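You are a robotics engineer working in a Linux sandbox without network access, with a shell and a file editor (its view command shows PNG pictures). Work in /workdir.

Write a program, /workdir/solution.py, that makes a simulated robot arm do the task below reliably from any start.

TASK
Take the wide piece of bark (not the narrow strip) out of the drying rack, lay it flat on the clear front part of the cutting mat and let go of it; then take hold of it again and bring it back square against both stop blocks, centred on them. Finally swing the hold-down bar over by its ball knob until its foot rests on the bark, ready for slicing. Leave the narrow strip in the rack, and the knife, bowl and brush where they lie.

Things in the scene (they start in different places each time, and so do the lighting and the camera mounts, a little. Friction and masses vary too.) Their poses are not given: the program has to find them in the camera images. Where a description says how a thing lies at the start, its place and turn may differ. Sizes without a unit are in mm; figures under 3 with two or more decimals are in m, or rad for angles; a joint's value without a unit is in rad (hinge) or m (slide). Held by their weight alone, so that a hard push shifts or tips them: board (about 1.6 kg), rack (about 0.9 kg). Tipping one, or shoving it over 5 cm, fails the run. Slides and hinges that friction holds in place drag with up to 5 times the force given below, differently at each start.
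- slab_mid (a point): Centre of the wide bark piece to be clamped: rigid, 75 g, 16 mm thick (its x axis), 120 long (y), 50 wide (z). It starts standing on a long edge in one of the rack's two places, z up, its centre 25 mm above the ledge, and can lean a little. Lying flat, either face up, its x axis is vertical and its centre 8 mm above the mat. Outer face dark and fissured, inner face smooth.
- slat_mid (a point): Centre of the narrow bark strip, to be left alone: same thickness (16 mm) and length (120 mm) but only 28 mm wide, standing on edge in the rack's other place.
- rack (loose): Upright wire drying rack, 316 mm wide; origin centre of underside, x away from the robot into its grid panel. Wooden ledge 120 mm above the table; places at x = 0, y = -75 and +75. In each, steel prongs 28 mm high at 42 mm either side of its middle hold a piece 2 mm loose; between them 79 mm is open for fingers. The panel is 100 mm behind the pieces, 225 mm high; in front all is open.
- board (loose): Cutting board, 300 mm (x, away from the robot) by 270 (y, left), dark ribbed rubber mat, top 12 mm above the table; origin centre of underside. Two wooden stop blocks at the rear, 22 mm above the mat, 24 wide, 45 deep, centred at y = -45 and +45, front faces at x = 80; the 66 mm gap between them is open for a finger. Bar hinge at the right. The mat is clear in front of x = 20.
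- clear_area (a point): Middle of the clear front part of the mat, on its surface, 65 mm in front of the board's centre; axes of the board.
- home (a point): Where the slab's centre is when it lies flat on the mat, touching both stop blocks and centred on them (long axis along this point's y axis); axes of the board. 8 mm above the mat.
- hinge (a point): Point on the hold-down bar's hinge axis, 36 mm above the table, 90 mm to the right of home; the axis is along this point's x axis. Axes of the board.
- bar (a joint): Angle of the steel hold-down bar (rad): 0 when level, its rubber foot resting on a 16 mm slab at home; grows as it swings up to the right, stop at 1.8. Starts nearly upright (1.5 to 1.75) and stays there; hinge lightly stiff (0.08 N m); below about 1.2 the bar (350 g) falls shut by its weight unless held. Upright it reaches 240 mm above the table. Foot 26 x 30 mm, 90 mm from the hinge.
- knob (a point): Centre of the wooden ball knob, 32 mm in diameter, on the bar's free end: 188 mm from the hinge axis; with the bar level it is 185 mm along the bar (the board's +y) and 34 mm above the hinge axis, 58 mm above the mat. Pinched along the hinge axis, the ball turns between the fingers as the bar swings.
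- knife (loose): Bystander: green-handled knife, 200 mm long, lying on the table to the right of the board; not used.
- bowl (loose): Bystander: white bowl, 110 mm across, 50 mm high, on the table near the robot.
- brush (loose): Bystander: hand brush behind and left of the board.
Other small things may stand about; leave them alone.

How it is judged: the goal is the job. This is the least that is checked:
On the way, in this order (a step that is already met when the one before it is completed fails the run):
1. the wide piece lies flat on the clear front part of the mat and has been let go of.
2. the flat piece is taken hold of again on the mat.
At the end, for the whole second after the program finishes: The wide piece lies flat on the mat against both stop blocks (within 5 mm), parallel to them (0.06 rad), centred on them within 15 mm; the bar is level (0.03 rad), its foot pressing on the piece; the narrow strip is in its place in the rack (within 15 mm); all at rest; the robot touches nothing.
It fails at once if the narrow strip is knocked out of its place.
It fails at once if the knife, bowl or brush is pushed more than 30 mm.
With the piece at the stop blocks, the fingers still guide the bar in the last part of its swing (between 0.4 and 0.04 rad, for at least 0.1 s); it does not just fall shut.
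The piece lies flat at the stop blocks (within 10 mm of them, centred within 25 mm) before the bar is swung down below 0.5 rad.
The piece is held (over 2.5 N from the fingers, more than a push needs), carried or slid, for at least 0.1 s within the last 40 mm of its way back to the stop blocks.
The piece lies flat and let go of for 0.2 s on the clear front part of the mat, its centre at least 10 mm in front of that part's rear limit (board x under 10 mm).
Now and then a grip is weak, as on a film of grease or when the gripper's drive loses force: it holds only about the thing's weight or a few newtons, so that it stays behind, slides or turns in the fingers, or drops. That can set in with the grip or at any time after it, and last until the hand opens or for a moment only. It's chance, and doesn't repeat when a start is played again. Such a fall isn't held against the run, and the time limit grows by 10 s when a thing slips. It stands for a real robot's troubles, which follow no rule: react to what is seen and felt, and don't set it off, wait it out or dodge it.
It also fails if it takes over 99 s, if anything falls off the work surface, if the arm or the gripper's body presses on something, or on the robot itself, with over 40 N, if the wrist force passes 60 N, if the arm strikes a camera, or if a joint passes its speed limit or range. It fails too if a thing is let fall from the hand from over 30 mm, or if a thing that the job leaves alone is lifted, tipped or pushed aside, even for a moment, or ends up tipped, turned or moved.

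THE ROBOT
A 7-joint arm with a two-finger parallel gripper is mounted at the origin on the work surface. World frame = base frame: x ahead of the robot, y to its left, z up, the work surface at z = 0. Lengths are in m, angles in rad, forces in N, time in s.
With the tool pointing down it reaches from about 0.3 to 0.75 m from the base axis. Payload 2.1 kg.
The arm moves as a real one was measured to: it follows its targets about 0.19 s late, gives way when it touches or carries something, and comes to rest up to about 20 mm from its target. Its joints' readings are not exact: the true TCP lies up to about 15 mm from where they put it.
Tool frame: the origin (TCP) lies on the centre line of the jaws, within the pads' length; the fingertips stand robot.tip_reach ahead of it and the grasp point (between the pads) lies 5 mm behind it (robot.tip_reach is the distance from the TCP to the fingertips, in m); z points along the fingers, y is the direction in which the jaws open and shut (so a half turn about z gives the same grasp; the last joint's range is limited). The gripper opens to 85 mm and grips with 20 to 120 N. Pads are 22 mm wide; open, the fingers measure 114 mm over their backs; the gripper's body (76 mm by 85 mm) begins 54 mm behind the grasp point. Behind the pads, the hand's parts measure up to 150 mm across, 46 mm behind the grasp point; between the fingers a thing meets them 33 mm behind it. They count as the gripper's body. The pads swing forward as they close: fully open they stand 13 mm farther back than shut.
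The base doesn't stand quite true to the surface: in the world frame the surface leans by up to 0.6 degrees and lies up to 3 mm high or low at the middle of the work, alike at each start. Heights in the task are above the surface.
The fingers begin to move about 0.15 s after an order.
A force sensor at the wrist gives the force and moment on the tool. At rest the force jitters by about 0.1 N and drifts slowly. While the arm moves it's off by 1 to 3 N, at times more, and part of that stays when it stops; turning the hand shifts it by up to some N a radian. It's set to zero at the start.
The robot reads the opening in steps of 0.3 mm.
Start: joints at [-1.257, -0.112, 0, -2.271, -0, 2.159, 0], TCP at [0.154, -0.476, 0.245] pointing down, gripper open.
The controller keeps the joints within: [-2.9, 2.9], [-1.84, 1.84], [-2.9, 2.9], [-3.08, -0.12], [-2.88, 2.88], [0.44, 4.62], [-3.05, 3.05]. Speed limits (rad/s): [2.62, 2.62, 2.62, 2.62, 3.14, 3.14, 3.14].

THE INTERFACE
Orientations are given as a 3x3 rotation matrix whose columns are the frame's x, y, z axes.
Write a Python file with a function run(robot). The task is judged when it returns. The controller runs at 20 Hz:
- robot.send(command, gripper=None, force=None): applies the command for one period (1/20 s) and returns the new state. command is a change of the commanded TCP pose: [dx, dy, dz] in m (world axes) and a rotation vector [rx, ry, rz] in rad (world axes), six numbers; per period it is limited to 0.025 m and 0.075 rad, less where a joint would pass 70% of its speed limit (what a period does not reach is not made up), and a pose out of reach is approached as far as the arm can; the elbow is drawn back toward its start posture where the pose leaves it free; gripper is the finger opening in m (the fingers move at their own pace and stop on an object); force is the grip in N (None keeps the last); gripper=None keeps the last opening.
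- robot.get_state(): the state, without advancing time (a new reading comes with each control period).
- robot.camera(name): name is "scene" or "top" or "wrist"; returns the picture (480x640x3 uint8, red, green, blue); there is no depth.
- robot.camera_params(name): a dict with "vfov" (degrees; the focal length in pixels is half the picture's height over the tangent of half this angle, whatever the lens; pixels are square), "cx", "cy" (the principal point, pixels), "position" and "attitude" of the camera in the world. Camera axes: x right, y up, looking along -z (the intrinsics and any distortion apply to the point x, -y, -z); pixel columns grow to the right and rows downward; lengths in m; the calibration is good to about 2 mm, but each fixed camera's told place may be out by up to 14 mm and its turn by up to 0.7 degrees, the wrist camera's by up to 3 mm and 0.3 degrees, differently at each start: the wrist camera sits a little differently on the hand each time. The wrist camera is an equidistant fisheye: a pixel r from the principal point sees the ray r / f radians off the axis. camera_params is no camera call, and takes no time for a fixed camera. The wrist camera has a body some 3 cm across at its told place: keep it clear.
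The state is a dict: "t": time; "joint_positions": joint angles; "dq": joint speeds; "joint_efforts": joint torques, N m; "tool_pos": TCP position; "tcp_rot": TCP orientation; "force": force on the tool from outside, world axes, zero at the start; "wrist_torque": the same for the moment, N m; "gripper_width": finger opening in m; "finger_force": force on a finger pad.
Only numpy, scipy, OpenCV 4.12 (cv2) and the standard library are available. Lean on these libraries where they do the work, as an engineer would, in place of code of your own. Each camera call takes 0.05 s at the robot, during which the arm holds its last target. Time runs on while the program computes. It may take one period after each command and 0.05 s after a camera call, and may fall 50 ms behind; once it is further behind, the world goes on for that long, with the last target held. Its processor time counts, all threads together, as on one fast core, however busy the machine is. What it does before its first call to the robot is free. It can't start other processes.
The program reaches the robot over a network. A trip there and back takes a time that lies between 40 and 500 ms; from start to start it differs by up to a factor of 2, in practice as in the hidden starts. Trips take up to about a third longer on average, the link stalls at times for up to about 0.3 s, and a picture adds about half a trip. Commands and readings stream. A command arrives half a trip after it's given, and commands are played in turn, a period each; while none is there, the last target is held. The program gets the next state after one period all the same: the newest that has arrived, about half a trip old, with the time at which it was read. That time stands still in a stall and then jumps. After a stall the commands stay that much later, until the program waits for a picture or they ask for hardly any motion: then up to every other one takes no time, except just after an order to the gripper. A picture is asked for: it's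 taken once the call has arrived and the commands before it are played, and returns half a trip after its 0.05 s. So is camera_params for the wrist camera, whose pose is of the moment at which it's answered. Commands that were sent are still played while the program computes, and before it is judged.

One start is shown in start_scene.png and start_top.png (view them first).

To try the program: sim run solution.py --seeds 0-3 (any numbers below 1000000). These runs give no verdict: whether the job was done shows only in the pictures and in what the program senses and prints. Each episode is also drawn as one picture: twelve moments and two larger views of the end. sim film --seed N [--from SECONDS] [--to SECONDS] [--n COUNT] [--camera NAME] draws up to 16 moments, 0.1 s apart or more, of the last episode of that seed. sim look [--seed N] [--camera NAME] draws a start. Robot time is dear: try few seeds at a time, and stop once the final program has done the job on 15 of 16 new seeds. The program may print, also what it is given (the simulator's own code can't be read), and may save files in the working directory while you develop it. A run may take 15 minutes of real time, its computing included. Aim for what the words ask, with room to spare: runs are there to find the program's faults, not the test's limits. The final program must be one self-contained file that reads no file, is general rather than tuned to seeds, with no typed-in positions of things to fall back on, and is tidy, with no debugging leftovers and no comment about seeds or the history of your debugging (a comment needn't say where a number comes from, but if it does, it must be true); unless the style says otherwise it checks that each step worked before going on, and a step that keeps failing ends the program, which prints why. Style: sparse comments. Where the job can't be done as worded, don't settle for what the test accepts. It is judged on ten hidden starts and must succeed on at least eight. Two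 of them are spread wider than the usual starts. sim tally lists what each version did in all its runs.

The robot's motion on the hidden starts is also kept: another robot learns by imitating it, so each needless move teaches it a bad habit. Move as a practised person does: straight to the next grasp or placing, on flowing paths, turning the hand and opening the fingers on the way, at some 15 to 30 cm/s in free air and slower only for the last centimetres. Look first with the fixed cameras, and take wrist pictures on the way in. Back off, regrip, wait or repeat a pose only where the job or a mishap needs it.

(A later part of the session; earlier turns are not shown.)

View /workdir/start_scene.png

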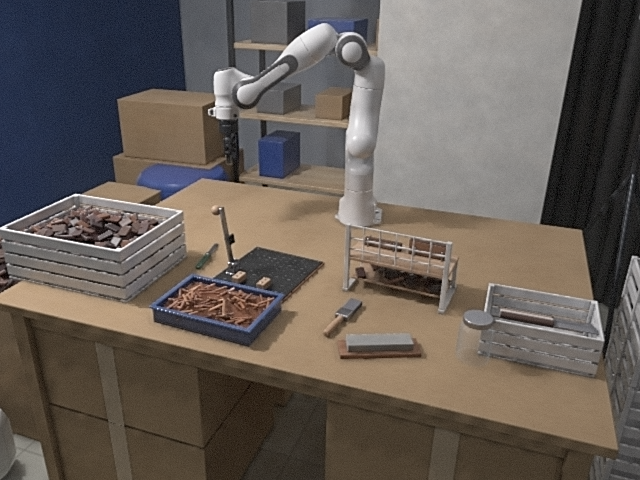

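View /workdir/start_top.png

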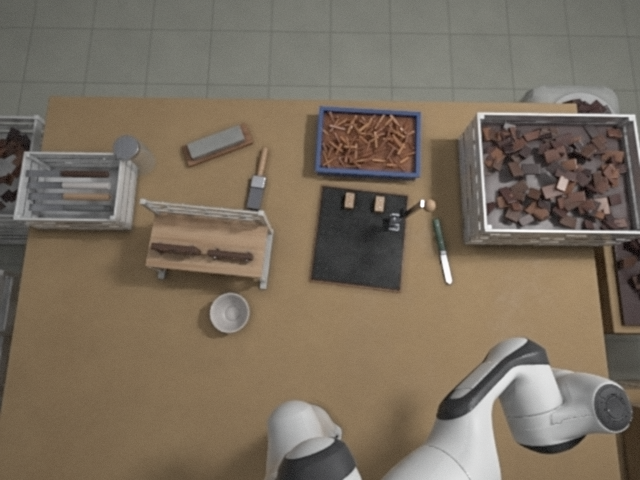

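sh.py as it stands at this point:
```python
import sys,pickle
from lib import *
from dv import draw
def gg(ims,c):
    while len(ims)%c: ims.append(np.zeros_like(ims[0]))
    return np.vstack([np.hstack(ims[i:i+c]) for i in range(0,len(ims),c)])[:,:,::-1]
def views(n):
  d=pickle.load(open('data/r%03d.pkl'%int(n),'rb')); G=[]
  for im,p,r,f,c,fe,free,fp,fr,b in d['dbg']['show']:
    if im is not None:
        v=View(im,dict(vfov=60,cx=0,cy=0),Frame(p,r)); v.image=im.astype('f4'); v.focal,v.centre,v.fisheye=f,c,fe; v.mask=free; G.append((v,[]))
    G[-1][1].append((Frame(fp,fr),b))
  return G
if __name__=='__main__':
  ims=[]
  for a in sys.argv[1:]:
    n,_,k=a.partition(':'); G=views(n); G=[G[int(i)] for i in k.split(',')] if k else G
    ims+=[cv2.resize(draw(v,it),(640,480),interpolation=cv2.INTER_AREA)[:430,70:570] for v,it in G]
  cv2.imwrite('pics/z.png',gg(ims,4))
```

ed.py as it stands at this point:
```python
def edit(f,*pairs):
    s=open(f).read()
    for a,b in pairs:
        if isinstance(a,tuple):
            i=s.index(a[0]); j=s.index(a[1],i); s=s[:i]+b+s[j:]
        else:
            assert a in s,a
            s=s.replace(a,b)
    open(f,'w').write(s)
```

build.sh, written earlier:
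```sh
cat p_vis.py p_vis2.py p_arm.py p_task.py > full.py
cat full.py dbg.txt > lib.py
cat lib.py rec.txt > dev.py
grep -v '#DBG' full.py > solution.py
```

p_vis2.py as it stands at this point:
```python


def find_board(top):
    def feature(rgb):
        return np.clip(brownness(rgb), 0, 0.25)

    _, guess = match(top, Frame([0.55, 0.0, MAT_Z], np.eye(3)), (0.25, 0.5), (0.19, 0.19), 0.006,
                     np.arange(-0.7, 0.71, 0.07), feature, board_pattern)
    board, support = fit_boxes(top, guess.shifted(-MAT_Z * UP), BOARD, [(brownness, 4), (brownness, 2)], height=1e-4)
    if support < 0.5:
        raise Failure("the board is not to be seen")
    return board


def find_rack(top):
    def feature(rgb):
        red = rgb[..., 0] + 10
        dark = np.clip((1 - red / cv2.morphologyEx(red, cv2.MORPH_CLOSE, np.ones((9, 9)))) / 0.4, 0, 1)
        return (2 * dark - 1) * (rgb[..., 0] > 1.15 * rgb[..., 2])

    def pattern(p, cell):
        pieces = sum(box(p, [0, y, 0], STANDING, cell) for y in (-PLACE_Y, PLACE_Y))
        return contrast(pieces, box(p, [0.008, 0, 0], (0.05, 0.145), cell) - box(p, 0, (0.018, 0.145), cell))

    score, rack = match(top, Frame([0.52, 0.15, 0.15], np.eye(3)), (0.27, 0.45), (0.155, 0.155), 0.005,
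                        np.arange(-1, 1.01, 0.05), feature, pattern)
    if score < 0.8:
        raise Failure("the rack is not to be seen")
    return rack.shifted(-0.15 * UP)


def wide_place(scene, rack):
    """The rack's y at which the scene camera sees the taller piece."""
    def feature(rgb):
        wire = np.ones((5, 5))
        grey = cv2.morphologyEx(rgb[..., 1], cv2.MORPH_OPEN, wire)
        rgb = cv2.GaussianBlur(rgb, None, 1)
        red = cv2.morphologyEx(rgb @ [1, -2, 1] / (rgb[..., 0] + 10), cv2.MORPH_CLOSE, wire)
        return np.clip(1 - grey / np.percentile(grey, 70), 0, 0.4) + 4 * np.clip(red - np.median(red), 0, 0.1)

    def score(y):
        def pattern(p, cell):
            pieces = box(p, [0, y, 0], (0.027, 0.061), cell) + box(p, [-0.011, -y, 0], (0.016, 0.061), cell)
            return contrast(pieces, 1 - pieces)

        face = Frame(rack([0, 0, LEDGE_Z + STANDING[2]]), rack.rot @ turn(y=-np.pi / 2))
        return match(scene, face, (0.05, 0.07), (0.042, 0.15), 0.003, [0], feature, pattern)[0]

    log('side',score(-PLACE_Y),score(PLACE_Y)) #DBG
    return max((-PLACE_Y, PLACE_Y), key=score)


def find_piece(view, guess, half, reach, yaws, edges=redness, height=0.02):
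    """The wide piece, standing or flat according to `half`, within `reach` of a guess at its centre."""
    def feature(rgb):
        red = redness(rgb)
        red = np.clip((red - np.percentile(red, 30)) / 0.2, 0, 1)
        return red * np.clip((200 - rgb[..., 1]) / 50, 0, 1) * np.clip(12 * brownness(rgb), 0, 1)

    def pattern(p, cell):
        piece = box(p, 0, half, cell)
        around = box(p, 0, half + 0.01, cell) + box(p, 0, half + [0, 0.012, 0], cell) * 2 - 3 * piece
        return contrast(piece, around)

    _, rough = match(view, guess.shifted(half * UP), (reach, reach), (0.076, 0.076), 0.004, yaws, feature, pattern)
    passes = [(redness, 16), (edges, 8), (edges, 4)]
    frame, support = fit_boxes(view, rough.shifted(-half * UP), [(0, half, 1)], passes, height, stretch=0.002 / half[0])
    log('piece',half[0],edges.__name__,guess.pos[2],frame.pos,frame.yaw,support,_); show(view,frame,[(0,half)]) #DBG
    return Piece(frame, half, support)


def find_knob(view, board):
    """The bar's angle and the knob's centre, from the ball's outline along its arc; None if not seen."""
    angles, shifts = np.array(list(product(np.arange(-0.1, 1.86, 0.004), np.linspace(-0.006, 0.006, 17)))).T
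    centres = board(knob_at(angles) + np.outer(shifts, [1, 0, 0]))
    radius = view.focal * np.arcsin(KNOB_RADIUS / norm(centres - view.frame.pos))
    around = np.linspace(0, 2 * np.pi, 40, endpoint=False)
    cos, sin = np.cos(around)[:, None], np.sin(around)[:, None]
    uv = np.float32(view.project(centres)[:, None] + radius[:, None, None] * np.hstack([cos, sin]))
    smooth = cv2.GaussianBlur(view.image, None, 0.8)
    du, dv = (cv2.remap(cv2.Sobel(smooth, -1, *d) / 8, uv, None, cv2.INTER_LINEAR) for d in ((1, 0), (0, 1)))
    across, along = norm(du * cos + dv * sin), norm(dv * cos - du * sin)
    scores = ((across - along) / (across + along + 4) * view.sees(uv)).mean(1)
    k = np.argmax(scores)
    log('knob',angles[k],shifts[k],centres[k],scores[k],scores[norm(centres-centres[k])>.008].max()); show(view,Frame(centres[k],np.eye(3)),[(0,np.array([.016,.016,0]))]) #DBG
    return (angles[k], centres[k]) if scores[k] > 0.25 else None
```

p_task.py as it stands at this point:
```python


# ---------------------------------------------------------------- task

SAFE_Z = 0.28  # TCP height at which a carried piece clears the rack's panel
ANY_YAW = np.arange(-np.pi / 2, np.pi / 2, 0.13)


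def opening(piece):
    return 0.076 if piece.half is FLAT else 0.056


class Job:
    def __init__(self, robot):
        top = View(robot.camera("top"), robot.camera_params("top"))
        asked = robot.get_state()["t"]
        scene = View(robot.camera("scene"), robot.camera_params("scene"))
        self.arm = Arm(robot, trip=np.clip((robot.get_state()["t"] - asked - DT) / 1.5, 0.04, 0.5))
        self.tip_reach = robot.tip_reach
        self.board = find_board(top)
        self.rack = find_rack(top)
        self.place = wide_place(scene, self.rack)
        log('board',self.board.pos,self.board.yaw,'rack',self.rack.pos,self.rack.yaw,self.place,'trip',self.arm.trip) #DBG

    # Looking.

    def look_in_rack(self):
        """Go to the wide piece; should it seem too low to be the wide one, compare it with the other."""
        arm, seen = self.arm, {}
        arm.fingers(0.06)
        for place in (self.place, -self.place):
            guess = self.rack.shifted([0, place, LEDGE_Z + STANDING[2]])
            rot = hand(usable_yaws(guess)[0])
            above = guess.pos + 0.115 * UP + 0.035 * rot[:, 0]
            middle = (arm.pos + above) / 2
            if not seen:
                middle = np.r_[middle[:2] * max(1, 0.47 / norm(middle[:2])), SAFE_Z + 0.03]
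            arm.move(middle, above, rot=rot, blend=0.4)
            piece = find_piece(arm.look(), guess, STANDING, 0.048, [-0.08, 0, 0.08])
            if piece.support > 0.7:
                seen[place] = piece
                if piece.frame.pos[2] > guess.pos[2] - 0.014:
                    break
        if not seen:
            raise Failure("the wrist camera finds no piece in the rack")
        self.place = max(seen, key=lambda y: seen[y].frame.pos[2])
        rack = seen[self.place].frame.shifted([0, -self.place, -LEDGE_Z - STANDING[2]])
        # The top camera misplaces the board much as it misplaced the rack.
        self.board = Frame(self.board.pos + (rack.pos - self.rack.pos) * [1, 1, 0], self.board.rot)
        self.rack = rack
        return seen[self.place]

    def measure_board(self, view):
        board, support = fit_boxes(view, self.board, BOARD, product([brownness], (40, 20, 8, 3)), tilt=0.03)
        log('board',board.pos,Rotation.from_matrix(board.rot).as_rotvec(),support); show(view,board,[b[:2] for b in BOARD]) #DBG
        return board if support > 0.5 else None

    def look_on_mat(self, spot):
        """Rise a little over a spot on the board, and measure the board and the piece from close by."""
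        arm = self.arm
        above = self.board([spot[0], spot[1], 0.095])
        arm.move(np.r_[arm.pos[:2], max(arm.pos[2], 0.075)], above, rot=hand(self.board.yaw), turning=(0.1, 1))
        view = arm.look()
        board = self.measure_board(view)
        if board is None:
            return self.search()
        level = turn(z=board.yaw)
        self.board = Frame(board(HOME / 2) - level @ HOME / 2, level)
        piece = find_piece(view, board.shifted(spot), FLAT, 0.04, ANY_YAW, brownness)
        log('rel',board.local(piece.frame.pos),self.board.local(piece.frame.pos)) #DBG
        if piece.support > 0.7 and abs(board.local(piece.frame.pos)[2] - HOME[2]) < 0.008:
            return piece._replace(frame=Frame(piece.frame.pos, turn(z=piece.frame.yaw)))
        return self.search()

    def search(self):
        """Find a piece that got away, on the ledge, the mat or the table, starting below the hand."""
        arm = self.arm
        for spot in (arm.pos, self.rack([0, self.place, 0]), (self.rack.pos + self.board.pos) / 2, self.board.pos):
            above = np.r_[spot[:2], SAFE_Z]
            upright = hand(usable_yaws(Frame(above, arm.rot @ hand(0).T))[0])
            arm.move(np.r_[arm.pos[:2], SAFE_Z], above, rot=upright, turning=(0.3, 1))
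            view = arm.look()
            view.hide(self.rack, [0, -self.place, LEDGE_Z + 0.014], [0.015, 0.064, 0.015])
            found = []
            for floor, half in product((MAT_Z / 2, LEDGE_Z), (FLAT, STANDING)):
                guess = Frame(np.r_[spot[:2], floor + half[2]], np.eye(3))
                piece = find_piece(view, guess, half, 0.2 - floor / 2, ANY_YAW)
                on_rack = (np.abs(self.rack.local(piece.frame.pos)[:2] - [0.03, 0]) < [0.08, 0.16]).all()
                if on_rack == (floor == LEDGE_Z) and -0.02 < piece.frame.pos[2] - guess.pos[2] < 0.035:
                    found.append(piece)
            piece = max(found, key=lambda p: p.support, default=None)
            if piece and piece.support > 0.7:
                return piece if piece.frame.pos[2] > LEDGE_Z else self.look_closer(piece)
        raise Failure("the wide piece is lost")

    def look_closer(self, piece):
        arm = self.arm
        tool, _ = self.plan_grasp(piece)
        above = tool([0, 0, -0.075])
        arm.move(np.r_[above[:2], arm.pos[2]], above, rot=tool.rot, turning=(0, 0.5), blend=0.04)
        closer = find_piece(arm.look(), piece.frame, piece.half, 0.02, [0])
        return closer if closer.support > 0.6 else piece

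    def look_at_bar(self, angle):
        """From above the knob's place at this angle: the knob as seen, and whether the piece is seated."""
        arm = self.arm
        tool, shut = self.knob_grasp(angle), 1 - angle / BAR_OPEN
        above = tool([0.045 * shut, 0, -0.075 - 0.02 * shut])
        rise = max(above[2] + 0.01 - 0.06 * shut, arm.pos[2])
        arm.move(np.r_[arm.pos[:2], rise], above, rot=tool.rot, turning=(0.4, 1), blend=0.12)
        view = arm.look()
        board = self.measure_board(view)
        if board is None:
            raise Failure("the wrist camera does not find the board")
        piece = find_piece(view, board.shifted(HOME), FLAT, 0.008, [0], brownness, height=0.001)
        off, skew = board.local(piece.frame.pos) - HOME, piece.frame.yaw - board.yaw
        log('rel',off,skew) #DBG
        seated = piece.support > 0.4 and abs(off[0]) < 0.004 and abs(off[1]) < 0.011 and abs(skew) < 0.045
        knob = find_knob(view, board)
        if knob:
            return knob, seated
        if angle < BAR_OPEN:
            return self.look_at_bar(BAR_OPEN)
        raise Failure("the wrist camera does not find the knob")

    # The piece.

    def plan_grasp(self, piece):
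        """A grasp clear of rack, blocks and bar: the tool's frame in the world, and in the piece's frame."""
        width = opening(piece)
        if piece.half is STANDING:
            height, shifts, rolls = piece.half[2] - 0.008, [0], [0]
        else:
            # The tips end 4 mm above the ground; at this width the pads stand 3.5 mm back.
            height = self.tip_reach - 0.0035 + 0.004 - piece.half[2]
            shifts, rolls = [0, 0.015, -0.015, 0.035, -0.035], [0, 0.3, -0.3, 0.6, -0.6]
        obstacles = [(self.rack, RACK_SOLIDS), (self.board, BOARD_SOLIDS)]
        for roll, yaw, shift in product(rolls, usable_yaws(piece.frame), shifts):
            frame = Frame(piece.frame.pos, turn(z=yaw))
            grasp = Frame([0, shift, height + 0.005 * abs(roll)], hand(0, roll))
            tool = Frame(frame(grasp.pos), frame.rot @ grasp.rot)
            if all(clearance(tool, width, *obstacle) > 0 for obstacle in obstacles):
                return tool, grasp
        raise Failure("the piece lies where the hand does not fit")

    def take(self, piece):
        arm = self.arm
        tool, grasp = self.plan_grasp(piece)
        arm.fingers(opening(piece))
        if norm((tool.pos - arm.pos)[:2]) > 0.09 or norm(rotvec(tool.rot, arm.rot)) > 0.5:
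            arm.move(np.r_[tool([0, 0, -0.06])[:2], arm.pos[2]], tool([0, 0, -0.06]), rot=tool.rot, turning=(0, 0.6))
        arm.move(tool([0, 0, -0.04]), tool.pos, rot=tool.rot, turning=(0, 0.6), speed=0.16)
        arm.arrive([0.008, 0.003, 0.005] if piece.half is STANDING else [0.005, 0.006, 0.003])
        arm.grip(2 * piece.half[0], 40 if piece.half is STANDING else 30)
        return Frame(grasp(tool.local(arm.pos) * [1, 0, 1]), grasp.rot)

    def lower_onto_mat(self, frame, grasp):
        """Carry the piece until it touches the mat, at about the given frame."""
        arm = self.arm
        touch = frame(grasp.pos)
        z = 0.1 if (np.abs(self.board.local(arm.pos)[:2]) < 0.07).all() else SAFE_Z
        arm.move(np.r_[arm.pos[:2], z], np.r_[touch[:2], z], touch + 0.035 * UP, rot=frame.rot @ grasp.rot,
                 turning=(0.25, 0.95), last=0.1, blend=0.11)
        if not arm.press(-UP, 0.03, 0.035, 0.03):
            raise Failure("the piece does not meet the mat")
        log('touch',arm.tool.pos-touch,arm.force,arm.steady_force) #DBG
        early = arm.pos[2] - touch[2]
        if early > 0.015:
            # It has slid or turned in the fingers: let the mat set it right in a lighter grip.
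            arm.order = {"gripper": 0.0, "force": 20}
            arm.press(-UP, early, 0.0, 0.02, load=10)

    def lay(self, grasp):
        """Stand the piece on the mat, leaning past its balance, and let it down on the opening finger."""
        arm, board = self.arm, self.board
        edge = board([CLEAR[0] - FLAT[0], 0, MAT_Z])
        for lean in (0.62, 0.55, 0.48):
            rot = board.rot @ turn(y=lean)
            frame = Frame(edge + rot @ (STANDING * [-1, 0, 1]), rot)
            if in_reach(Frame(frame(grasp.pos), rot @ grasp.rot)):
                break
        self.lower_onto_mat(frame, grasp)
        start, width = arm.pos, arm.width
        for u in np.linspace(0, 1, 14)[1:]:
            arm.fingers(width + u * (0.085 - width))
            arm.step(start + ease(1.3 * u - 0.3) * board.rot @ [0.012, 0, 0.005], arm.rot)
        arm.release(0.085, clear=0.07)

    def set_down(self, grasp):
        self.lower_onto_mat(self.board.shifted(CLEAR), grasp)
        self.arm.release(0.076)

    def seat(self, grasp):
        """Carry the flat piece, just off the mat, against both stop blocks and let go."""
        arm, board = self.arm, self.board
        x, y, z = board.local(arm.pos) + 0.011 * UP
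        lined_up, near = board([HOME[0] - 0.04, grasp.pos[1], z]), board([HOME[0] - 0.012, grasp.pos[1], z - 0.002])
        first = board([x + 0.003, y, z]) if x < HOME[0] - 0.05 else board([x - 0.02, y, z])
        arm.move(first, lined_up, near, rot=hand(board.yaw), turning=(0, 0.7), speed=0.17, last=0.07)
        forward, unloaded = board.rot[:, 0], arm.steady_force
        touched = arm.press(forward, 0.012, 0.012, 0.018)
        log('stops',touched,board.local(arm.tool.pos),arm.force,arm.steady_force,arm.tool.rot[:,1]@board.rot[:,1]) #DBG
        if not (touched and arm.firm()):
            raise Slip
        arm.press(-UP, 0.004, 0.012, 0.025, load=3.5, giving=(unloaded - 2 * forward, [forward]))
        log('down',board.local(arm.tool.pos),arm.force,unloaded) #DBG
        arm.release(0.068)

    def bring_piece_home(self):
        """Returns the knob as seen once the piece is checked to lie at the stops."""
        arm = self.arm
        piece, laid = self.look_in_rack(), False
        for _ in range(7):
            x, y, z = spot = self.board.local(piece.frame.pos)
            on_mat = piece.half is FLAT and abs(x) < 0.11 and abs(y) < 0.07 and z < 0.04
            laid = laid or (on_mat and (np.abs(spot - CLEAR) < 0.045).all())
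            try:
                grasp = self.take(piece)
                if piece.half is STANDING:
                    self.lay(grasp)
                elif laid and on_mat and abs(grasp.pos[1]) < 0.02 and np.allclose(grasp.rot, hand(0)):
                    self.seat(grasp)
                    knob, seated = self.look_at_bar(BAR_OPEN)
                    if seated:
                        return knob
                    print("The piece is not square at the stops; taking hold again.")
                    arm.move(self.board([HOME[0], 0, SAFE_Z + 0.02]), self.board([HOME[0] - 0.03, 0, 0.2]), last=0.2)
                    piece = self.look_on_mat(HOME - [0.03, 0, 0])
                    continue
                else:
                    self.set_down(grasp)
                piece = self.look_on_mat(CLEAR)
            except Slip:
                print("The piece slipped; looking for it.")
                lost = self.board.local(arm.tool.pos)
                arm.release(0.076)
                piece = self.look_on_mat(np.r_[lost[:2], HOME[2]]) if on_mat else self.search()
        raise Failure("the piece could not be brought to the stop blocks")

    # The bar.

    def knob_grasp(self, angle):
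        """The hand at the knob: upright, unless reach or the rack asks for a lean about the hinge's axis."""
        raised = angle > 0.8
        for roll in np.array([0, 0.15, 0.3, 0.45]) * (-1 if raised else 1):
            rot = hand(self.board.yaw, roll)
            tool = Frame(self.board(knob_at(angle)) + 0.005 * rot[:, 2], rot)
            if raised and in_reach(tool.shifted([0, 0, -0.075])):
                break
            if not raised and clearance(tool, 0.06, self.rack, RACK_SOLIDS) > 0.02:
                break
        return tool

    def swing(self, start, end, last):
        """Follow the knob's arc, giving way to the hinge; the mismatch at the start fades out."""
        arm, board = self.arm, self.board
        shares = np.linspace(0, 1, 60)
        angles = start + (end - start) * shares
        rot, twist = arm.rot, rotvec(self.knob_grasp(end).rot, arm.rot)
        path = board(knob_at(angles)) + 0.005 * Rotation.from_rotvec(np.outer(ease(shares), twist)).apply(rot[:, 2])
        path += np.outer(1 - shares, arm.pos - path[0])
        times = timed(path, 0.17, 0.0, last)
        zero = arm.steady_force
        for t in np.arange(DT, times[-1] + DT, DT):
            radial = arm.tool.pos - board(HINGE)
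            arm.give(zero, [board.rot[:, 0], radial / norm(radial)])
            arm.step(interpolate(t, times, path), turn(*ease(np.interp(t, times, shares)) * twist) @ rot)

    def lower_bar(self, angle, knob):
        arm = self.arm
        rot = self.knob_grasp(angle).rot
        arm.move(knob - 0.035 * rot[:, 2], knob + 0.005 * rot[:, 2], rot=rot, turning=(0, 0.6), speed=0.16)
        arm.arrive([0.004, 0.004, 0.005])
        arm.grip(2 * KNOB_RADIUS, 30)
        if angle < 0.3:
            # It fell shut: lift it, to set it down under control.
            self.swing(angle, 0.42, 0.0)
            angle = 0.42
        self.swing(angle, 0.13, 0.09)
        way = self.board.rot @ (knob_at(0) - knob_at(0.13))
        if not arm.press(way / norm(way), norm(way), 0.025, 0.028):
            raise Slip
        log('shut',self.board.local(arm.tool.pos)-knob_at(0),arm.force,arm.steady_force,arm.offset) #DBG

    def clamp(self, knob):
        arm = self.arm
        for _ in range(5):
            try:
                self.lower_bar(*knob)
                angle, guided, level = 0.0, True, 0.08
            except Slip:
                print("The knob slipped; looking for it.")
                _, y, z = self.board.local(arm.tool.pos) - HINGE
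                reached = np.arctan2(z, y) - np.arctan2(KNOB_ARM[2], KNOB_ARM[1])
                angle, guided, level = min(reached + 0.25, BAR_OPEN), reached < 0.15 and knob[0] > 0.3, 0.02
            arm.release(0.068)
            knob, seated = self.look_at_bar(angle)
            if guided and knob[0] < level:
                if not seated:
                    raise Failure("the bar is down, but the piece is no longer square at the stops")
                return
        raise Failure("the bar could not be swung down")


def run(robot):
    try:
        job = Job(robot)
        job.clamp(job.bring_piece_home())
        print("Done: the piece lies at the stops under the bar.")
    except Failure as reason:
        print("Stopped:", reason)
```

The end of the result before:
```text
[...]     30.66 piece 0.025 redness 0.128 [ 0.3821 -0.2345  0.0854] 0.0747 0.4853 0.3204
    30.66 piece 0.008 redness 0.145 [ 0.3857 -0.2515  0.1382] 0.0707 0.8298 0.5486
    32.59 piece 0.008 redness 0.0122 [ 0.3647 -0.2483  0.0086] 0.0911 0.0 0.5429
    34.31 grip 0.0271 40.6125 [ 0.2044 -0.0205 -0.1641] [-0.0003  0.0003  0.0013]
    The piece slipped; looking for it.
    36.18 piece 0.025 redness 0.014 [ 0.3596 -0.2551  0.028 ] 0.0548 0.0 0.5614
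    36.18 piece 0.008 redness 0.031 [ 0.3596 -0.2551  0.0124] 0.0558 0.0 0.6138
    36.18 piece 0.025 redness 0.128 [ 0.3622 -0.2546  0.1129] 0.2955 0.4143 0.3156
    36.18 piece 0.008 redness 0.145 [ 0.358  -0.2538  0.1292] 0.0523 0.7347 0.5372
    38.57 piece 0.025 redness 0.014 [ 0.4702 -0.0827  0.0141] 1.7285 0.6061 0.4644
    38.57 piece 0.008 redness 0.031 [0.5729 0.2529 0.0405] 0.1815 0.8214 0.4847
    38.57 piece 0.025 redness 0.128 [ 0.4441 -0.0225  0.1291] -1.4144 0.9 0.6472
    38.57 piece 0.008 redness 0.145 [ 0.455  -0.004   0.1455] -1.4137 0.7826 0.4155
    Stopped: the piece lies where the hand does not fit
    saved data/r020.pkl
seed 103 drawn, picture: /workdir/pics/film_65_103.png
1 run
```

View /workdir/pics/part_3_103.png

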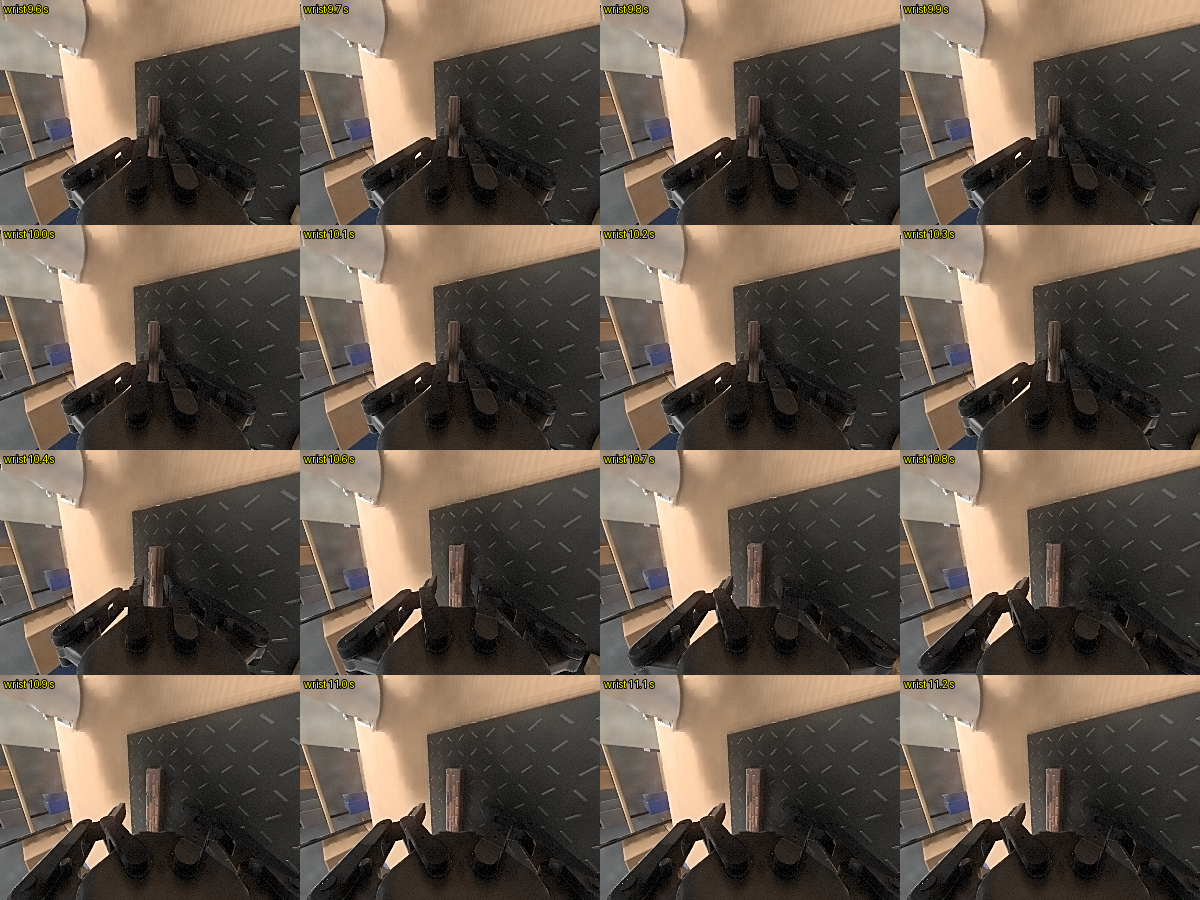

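```bash
cd /workdir && cat rec.txt dbg.txt t4.py dv.py; python3 - <<'E'
import pickle,cv2,numpy as np
from lib import *
import sh
from dv import draw
d=pickle.load(open('data/r020.pkl','rb')); print(d.keys())
G=sh.views(20); a=draw(*G[0]); print(a.shape)
G2=sh.views(19); b=draw(*G2[0])
cv2.imwrite('pics/z.png',np.hstack([a,b])[:,:,::-1])
E
```

View /workdir/pics/z.png

```text

import pickle as _pk, glob as _gl, traceback as _tb
class _Rec:
    def __init__(s,r): s.r=r; s.log=[]; s.pics=[]; s.tip_reach=r.tip_reach; s.notes=[]
    def send(s,c,gripper=None,force=None):
        st=s.r.send(c,gripper=gripper,force=force); s.log.append((np.array(c),gripper,st)); return st
    def get_state(s): return s.r.get_state()
    def camera(s,n):
        a=s.r.get_state(); im=s.r.camera(n); s.pics.append(dict(name=n,im=im,before=a,after=s.r.get_state(),i=len(s.log))); return im
    def camera_params(s,n):
        p=s.r.camera_params(n); s.notes.append((n,p,s.r.get_state())); return p
_run=run
def run(robot):
    r=_Rec(robot)
    try: _run(r)
    except Exception: print(_tb.format_exc())
    n='data/r%03d.pkl'%len(_gl.glob('data/r*.pkl')); print('saved',n)
    _pk.dump(dict(log=r.log,pics=r.pics,notes=r.notes,dbg=globals().get('DBG')),open(n,'wb'))

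np.set_printoptions(precision=4,suppress=True,linewidth=200)
DBG={'show':[],'trace':[]}
_T=[0]
def log(*a): print('%.2f'%_T[0],*[round(float(x),4) if isinstance(x,float) else x for x in a])
def show(v,f,b): DBG['show'].append((np.clip(v.image,0,255).astype("u1") if not DBG['show'] or DBG.get('v')!=id(v)+_T[0] else None,v.frame.pos,v.frame.rot,v.focal,v.centre,v.fisheye,v.free,f.pos,f.rot,b)); DBG['v']=id(v)+_T[0]
def trace(a): _T[0]=a.state['t']; DBG['trace'].append((a.state,a.pos.copy(),a.rot,a.offset.copy(),a.free))
from m import D
from lib import *
for d in D:
    v=View(d['top'],d['top_p']); b=find_board(v); r=find_rack(v); print(b.pos,round(b.yaw,3),r.pos,round(r.yaw,2),end=' '); wide_place(View(d['scene'],d['scene_p']),r)
from p_vis import *
def draw(v,items):
    im=np.clip(v.image,0,255); im[v.free==0]*=[1,.6,1]; im=cv2.resize(im.astype('u1'),None,fx=1.5,fy=1.5,interpolation=cv2.INTER_CUBIC)
    for f,boxes in items:
        for c,h in boxes:
            for u in v.project(f(outline(v,f,c,h)[0])): cv2.circle(im,tuple(np.int32(((u+.5)*1.5-.5)*4)),4,(0,255,0),-1,shift=2)
    return im
BB=[(MAT_Z*UP,MAT_HALF)]+[(c,BLOCK_HALF) for c in BLOCKS]
dict_keys(['log', 'pics', 'notes', 'dbg'])
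(720, 960, 3)
```

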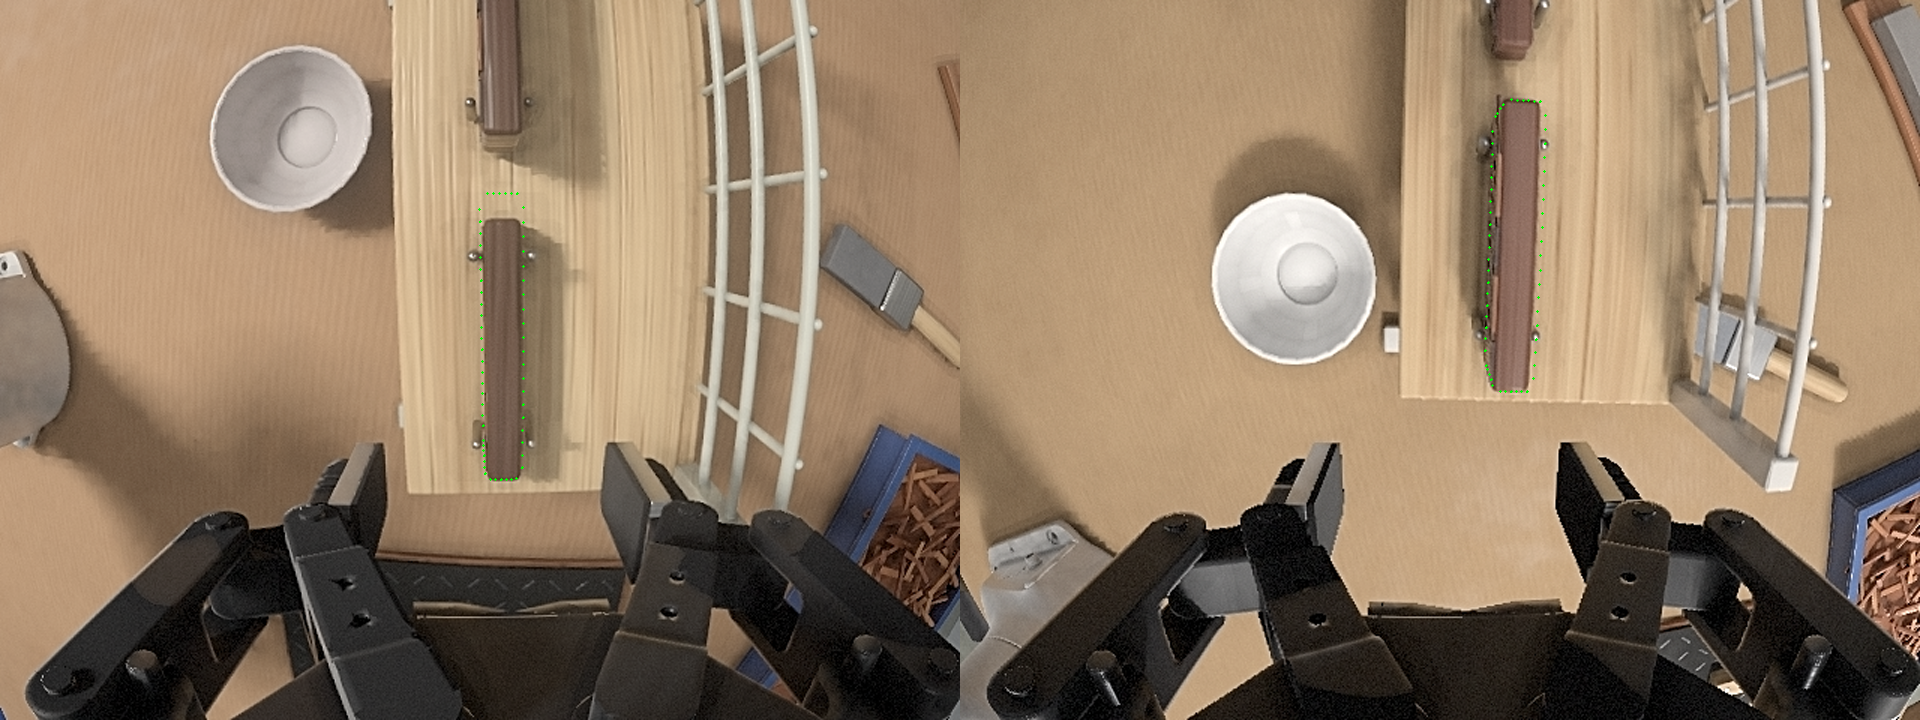

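```bash
cd /workdir && cat m.py; cat > t10.py <<'E'
import pickle,cv2,numpy as np,sys
from m import D
from lib import *
import lib
lib.log=lambda *a:None
def load(n):
    d=pickle.load(open('data/r%03d.pkl'%n,'rb')); o={}
    for p in d['pics']:
        if p['name']!='wrist': o[p['name']]=p['im']
    for nm,p,_ in d['notes']:
        if nm!='wrist': o[nm+'_p']=p
    return o
ALL=list(D)+[load(20)]
if __name__=='__main__':
  ims=[]
  for i in [40,8,17,27,0,1,26,29,33,30,34,36]:
    d=ALL[i]; r=find_rack(View(d['top'],d['top_p'])); v=View(d['scene'],d['scene_p'])
    face=Frame(r([0,0,LEDGE_Z+STANDING[2]]),r.rot@turn(y=-np.pi/2))
    im=v.sample(v.project(face(grid(.09,.22,.0008))))[::-1]
    im=np.clip(im,0,255).astype('u1').copy(); cv2.putText(im,str(i),(5,25),0,.9,(0,0,255),2); ims.append(im)
  cv2.imwrite('pics/z.png',np.vstack([np.hstack(ims[i:i+3]) for i in range(0,12,3)])[:,:,::-1])
E
python3 t10.py; python3 t4.py | awk '{print NR-1,$(NF-1),$NF}' | column -c 200
```

View /workdir/pics/z.png

```text
import pickle,cv2,numpy as np,glob
D=[pickle.load(open(f,'rb')) for f in sorted(glob.glob('data/g*.pkl'))]
def grid(ims,c):
    while len(ims)%c: ims.append(np.zeros_like(ims[0]))
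    return np.vstack([np.hstack(ims[i:i+c]) for i in range(0,len(ims),c)])[:,:,::-1]
cv2.imwrite('pics/tops.png',grid([d['top'][60:380] for d in D],3))
cv2.imwrite('pics/scenes.png',grid([d['scene'][130:400] for d in D],3))
cv2.imwrite('pics/w.png',grid([d['wrist'] for d in D[:2]],2))
bash: column: command not found
```

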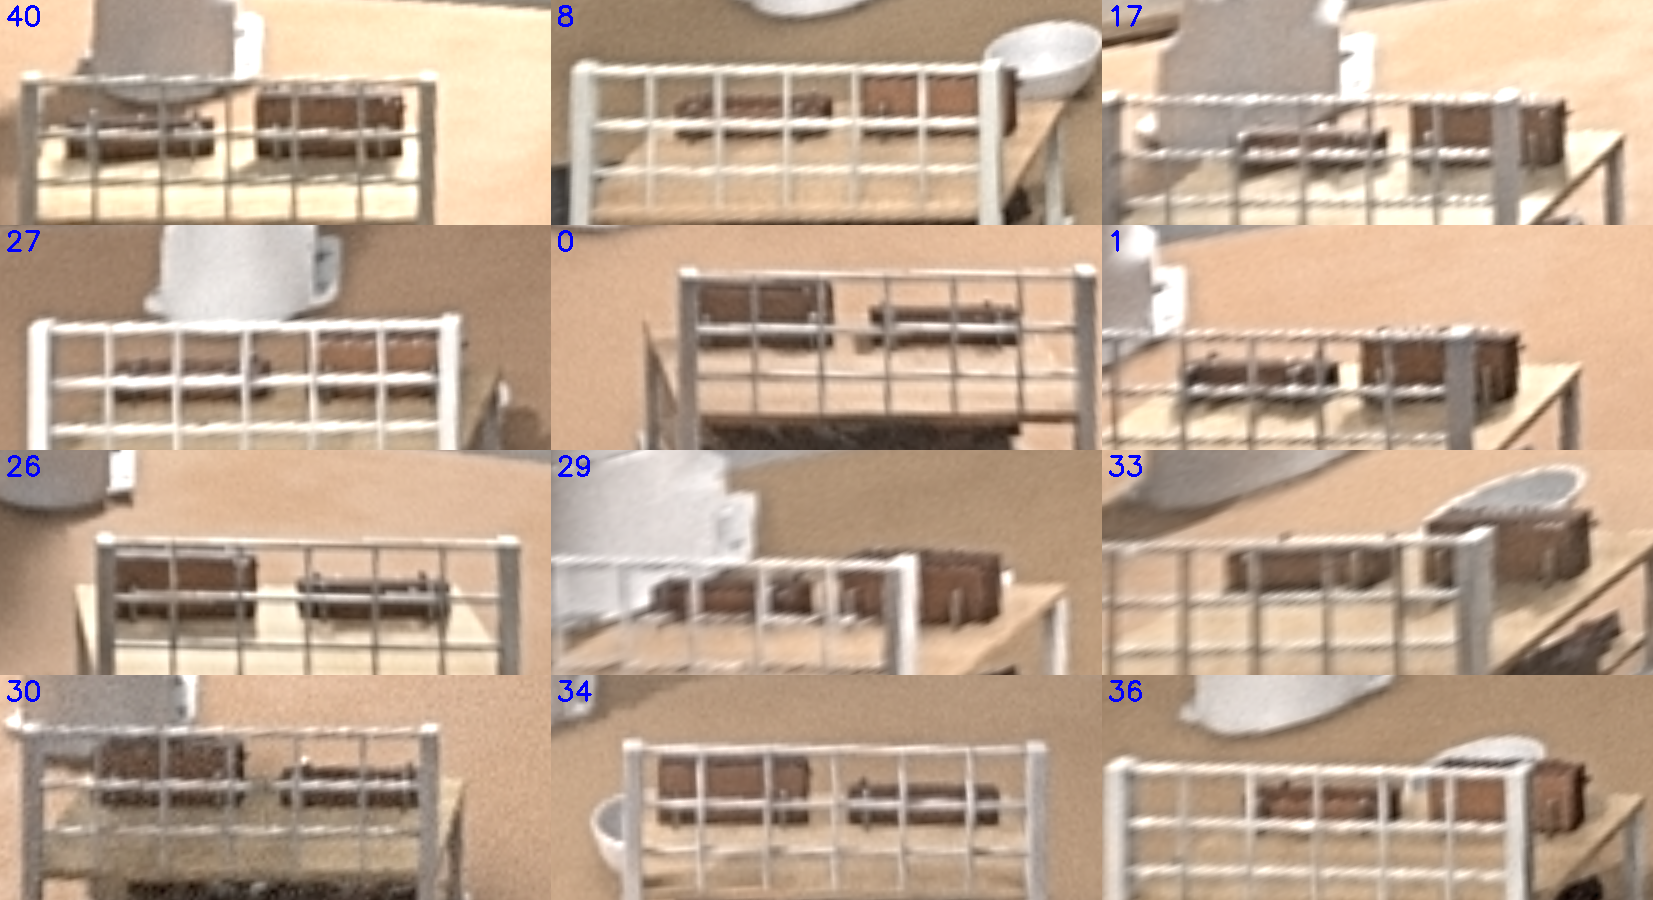

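```bash
cd /workdir && cat > t11.py <<'E'
from t10 import *
from lib import grid
S=[]
for i,d in enumerate(ALL):
    r=find_rack(View(d['top'],d['top_p'])); v=View(d['scene'],d['scene_p']); S.append((v,r,wide_place(v,r) if i<40 else PLACE_Y))
wire=np.ones((5,5))
def f0(rgb):
    grey = cv2.morphologyEx(rgb[..., 1], cv2.MORPH_OPEN, wire)
    rgb = cv2.GaussianBlur(rgb, None, 1)
    red = cv2.morphologyEx(rgb @ [1, -2, 1] / (rgb[..., 0] + 10), cv2.MORPH_CLOSE, wire)
    return np.clip(1 - grey / np.percentile(grey, 70), 0, 0.4), 4 * np.clip(red - np.median(red), 0, 0.1), rgb
def warm(rgb): 
    return cv2.morphologyEx((rgb[...,0]-rgb[...,1])/(rgb[...,0]+10),cv2.MORPH_CLOSE,wire)
def a(rgb): x,y,_=f0(rgb); return x+y
def b(rgb): x,y,_=f0(rgb); return y*2
def c(rgb): x,y,r=f0(rgb); return (x+y)*np.clip((warm(r)-.08)/.08,0,1)
def c2(rgb): x,y,r=f0(rgb); return (x+y)*np.clip((warm(r)-.12)/.08,0,1)
def d_(rgb): x,y,r=f0(rgb); w=warm(r); return 8*np.clip(w-np.percentile(w,60),0,.1)
def e(rgb): x,y,r=f0(rgb); w=warm(r); return (x+y)*np.clip((w-.1)/.08,0,1)*.5+4*np.clip(w-np.percentile(w,60),0,.1)
def g(rgb): x,y,r=f0(rgb); w=warm(r); return np.sqrt(x*y)*2*np.clip((w-.1)/.08,0,1)
def h(rgb): x,y,r=f0(rgb); w=warm(r); return (x*.5+y*1.5)*np.clip((w-.1)/.08,0,1)
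def sc(v,rack,y,f):
    def pattern(p, cell):
        pieces = box(p, [0, y, 0], (0.027, 0.061), cell) + box(p, [-0.011, -y, 0], (0.016, 0.061), cell)
        return contrast(pieces, 1 - pieces)
    face = Frame(rack([0, 0, LEDGE_Z + STANDING[2]]), rack.rot @ turn(y=-np.pi / 2))
    return match(v, face, (0.05, 0.07), (0.042, 0.15), 0.003, [0], f, pattern)[0]
for f in (a,b,c,c2,d_,e,g,h):
    m=np.array([(sc(v,r,y,f),sc(v,r,-y,f)) for v,r,y in S]); q=1-m[:,1]/m[:,0]; k=np.argsort(q)[:6]
    print(f.__name__,k,q[k].round(2),np.median(q).round(2))
E
python3 t11.py
cat > t12.py <<'E'
from lib import *
import sh,glob
for n in range(2,len(glob.glob('data/r*.pkl'))):
    try: v,it=sh.views(n)[0]
    except Exception as e: continue
    f=it[0][0]
    top=Frame(np.r_[f.pos[:2],f.pos[2]+.025],f.rot)
    prof=redness(v.sample(v.project(top(grid(.004,.085,.001)))).mean(0))
    inside=prof>(np.median(prof[45:-45])+prof.min())/2
    out=np.flatnonzero(~inside)-85
    L=out[out>0].min()-out[out<0].max()-1
    cam=v.frame.pos[2]; 
    print(n,f.pos[2].round(4),L,'top z',round(cam-(cam-top.pos[2])*120/L,4),np.median(prof[45:-45]).round(2),prof[45:-45].min().round(2),prof.min().round(2),f.local(v.frame.pos))
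E
python3 t12.py
```

```text
a [40 17  8 27 38 21] [-0.11  0.13  0.28  0.29  0.3   0.31] 0.46
b [ 1 17 12 23 20 24] [0.08 0.11 0.11 0.12 0.14 0.19] 0.38
c [ 1 36 20 21  8 40] [0.15 0.23 0.24 0.3  0.37 0.37] 0.49
c2 [20  1 23  8 17 12] [0.05 0.09 0.15 0.16 0.19 0.23] 0.42
d_ [ 0 20 15  8  7  5] [0.   0.06 0.06 0.1  0.13 0.16] 0.37
e [20  1  8 15 36 23] [0.1  0.16 0.2  0.25 0.25 0.25] 0.47
g [20  1 23 12  8 36] [0.05 0.06 0.13 0.15 0.16 0.23] 0.4
h [20  1 23  8 12 36] [0.07 0.09 0.18 0.18 0.2  0.23] 0.43
2 0.1439 120 top z 0.1689 0.57 0.54 0.34 [-0.008   0.0508  0.2466]
3 0.1763 91 top z 0.1415 0.29 0.26 0.26 [0.0286 0.0216 0.2127]
4 0.144 119 top z 0.1671 0.57 0.55 0.35 [-0.0071  0.0459  0.2456]
5 0.1395 122 top z 0.1682 0.59 0.57 0.26 [-0.0075  0.0589  0.2476]
Traceback (most recent call last):
  File "/workdir/t12.py", line 11, in <module>
    L=out[out>0].min()-out[out<0].max()-1
      ~~~~~~~~~~~~~~^^
ValueError: zero-size array to reduction operation minimum which has no identity
```

```bash
cd /workdir && cat > e4.py <<'E'
from ed import edit
edit('p_vis2.py',("def find_knob(",'''def top_height(view, piece):
    """Height of a standing piece's top edge, from how long it looks."""
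    top = piece.frame.shifted(STANDING * UP)
    strip = grid(0.004, 0.08, 0.001)
    rgb = view.sample(view.project(top(strip))).mean(0)
    rise = gaussian_filter1d(redness(rgb) - rgb[:, 1] / 400, 1.5, order=1)
    along = strip[0, :, 1]
    length = along[np.argmin(rise * (along > 0.04))] - along[np.argmax(rise * (along < -0.04))]
    log('top',length,rise.min(),rise.max()) #DBG
    return view.frame.pos[2] - (view.frame.pos[2] - top.pos[2]) * 2 * STANDING[1] / length


def find_knob('''))
E
python3 e4.py; sh build.sh; cat > t12.py <<'E'
from lib import *
import sh,glob,lib,pickle
L=lib.log
for n in range(2,len(glob.glob('data/r*.pkl'))):
    try: v,it=sh.views(n)[0]
    except Exception as e: continue
    v.free=v.mask
    f=it[0][0]; lib.log=lambda *a:None
    p=find_piece(v,Frame(np.r_[f.pos[:2],.145],f.rot),STANDING,.048,[-.08,0,.08]); 
    lib.log=lambda *a:print(n,np.round(a[1:],3),end=' ')
    print(round(top_height(v,p),4),p.frame.pos[2].round(4),round(p.support,2))
E
python3 t12.py; sed -i 's/^for f in (a.*/def mk(lo,wd,k): \n    def f(rgb): x,y,r=f0(rgb); return x*np.clip((warm(r)-lo)\/wd,0,1)+k*y\n    f.__name__=str((lo,wd,k)); return f\nfor f in [mk(lo,wd,k) for lo,wd in ((.03,.08),(.05,.08),(.05,.12),(0,.2),(.07,.05)) for k in (.5,1)]:/' t11.py; python3 t11.py
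```

```text
2 [ 0.12  -0.098  0.061] 0.1675 0.1425 0.98
3 [ 0.12  -0.122  0.109] 0.1685 0.1435 0.97
4 [ 0.12  -0.094  0.061] 0.1669 0.1419 1.0
5 [ 0.121 -0.114  0.045] 0.1697 0.1429 1.0
6 [ 0.12  -0.103  0.029] 0.1665 0.1415 0.98
7 [ 0.121 -0.105  0.074] 0.1678 0.1409 1.0
8 [ 0.121 -0.119  0.115] 0.1691 0.1423 0.97
9 [ 0.12  -0.084  0.077] 0.164 0.139 1.0
10 [ 0.121 -0.112  0.051] 0.1687 0.1418 1.0
11 [ 0.121 -0.128  0.073] 0.1675 0.1406 0.98
12 [ 0.12  -0.114  0.058] 0.1665 0.1415 1.0
13 [ 0.121 -0.136  0.131] 0.1691 0.1423 1.0
14 [ 0.121 -0.136  0.059] 0.1692 0.1424 1.0
15 [ 0.121 -0.094  0.077] 0.1689 0.1421 0.98
16 [ 0.12  -0.138  0.129] 0.1658 0.1408 0.98
17 [ 0.121 -0.149  0.142] 0.1669 0.14 0.97
18 [ 0.12  -0.13   0.117] 0.1656 0.1406 1.0
19 [ 0.12  -0.148  0.122] 0.1651 0.1401 0.92
20 [ 0.11  -0.114  0.128] 0.1481 0.1428 0.86
(0.03, 0.08, 0.5) [40 27  8 38  1 36] [0.18 0.22 0.22 0.28 0.32 0.32] 0.44
(0.03, 0.08, 1) [40  8 27  1 21 36] [0.22 0.29 0.3  0.3  0.31 0.31] 0.47
(0.05, 0.08, 0.5) [40 27  8  1 36 38] [0.19 0.24 0.25 0.28 0.3  0.31] 0.44
(0.05, 0.08, 1) [ 1 40 36 21 27  8] [0.25 0.25 0.29 0.31 0.32 0.32] 0.47
(0.05, 0.12, 0.5) [ 1 36 40 21 27  8] [0.22 0.28 0.29 0.31 0.32 0.34] 0.47
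(0.05, 0.12, 1) [ 1 36 21 20 17 40] [0.19 0.28 0.3  0.3  0.32 0.34] 0.49
(0, 0.2, 0.5) [ 1 40 17 21 36 27] [0.25 0.28 0.29 0.3  0.31 0.33] 0.48
(0, 0.2, 1) [ 1 17 40 21 36 20] [0.22 0.25 0.27 0.29 0.3  0.34] 0.5
(0.07, 0.05, 0.5) [40 27  8 36  1 20] [0.19 0.24 0.25 0.27 0.29 0.3 ] 0.44
(0.07, 0.05, 1) [40  1 36 21 27  8] [0.25 0.25 0.27 0.31 0.32 0.32] 0.47
```

```bash
cd /workdir && cat > e5.py <<'E'
from ed import edit
s=open('p_vis2.py').read()
a=s.index("        red = cv2.morphologyEx(rgb @"); b=s.index("    def score(y)")
s=s[:a]+'''        warm, red = (cv2.morphologyEx(rgb @ weights / (rgb[..., 0] + 10), cv2.MORPH_CLOSE, wire)
                     for weights in ([1, -1, 0], [1, -2, 1]))
        dark = np.clip(1 - grey / np.percentile(grey, 70), 0, 0.4)
        return dark * np.clip(warm / 0.2, 0, 1) + 3 * np.clip(red - np.median(red), 0, 0.1)

'''+s[b:]
open('p_vis2.py','w').write(s)
s=open('p_task.py').read()
a=s.index("    def look_in_rack"); b=s.index("    def measure_board")
s=s[:a]+'''    def look_in_rack(self):
        """Go to the wide piece, and make sure from its height that it is not the strip."""
        arm = self.arm
        arm.fingers(0.06)
        for place in (self.place, -self.place):
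            guess = self.rack.shifted([0, place, LEDGE_Z + STANDING[2]])
            rot = hand(usable_yaws(guess)[0])
            above = guess.pos + 0.115 * UP + 0.035 * rot[:, 0]
            middle = (arm.pos + above) / 2
            if place == self.place:
                middle = np.r_[middle[:2] * max(1, 0.47 / norm(middle[:2])), SAFE_Z + 0.03]
            arm.move(middle, above, rot=rot, blend=0.4)
            view = arm.look()
            piece = find_piece(view, guess, STANDING, 0.048, [-0.08, 0, 0.08])
            if piece.support > 0.7 and top_height(view, piece) > LEDGE_Z + 0.037:
                break
        else:
            raise Failure("the wrist camera does not find the wide piece in the rack")
        rack = piece.frame.shifted([0, -place, -LEDGE_Z - STANDING[2]])
        # The top camera misplaces the board much as it misplaced the rack.
        self.board = Frame(self.board.pos + (rack.pos - self.rack.pos) * [1, 1, 0], self.board.rot)
        self.rack, self.place = rack, place
        return piece

'''+s[b:]
open('p_task.py','w').write(s)
E
python3 e5.py; sh build.sh; python3 - <<'E'
from t10 import *
import lib,sh,glob
o=[]
lib.log=lambda *a:o.append(a[1:])
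for d in ALL: wide_place(View(d['scene'],d['scene_p']),find_rack(View(d['top'],d['top_p'])))
o=np.array(o); print(o.argmax(1)); print(np.sort(1-o.min(1)/o.max(1))[:6])
for n in range(6,21):
  for k,(v,it) in enumerate(sh.views(n)):
    if len(it)==4:
      v.free=v.mask; c=v.frame.pos; print(n,k,end=': ')
      for floor,half in product((.006,.12),(FLAT,STANDING)):
        r=[]; lib.log=lambda *a:r.append(a)
        p=find_piece(v,Frame([c[0],c[1]-.05,floor+half[2]],np.eye(3)),half,.2-floor/2,ANY_YAW)
        print('%s s%.2f m%.2f'%(p.frame.pos.round(3),p.support,r[0][-1]) if p.support>.6 else '-',end=' | ')
      print()
E
```

```text
[0 1 0 1 0 0 1 0 1 1 0 0 0 0 1 0 0 1 0 1 1 1 1 0 1 0 0 1 0 1 0 0 1 1 0 0 1 0 1 0 1]
[0.2376 0.2671 0.2746 0.2959 0.3027 0.3585]
6 2: - | [0.508 0.319 0.048] s0.77 m0.49 | - | [0.508 0.354 0.14 ] s0.97 m0.75 | 
6 3: - | [0.509 0.312 0.032] s0.73 m0.51 | - | [0.508 0.355 0.14 ] s0.98 m0.73 | 
10 1: - | [0.441 0.088 0.043] s0.92 m0.50 | - | [0.442 0.08  0.14 ] s0.98 m0.76 | 
11 1: [ 0.353  0.093 -0.002] s1.00 m0.67 | [0.356 0.089 0.005] s0.94 m0.49 | - | - | 
12 1: [0.343 0.188 0.001] s0.93 m0.77 | - | [0.362 0.189 0.096] s0.62 m0.53 | - | 
13 1: [ 0.402 -0.205  0.038] s0.98 m0.66 | - | [ 0.41  -0.182  0.102] s0.91 m0.56 | - | 
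20 2: - | - | - | [ 0.367 -0.251  0.115] s0.88 m0.57 | 
20 3: - | [0.572 0.253 0.046] s0.82 m0.46 | [ 0.446 -0.023  0.129] s0.82 m0.61 | - | 
20 4: - | - | - | [0.543 0.095 0.162] s0.88 m0.43 | 
20 5: - | [ 0.366 -0.256  0.013] s0.98 m0.61 | - | [ 0.384 -0.227  0.126] s0.68 m0.56 | 
20 7: - | - | - | [ 0.359 -0.24   0.142] s0.75 m0.56 | 
20 8: - | - | [ 0.446 -0.023  0.129] s0.90 m0.63 | [ 0.437 -0.008  0.146] s0.77 m0.41 | 
20 9: - | - | - | - | 
20 10: - | [ 0.363 -0.256  0.012] s0.96 m0.61 | - | [ 0.388 -0.235  0.157] s0.84 m0.56 | 
20 12: - | - | - | [ 0.356 -0.231  0.16 ] s0.65 m0.54 | 
20 13: - | [0.575 0.253 0.036] s0.82 m0.47 | [ 0.445 -0.023  0.129] s0.90 m0.59 | - |
```

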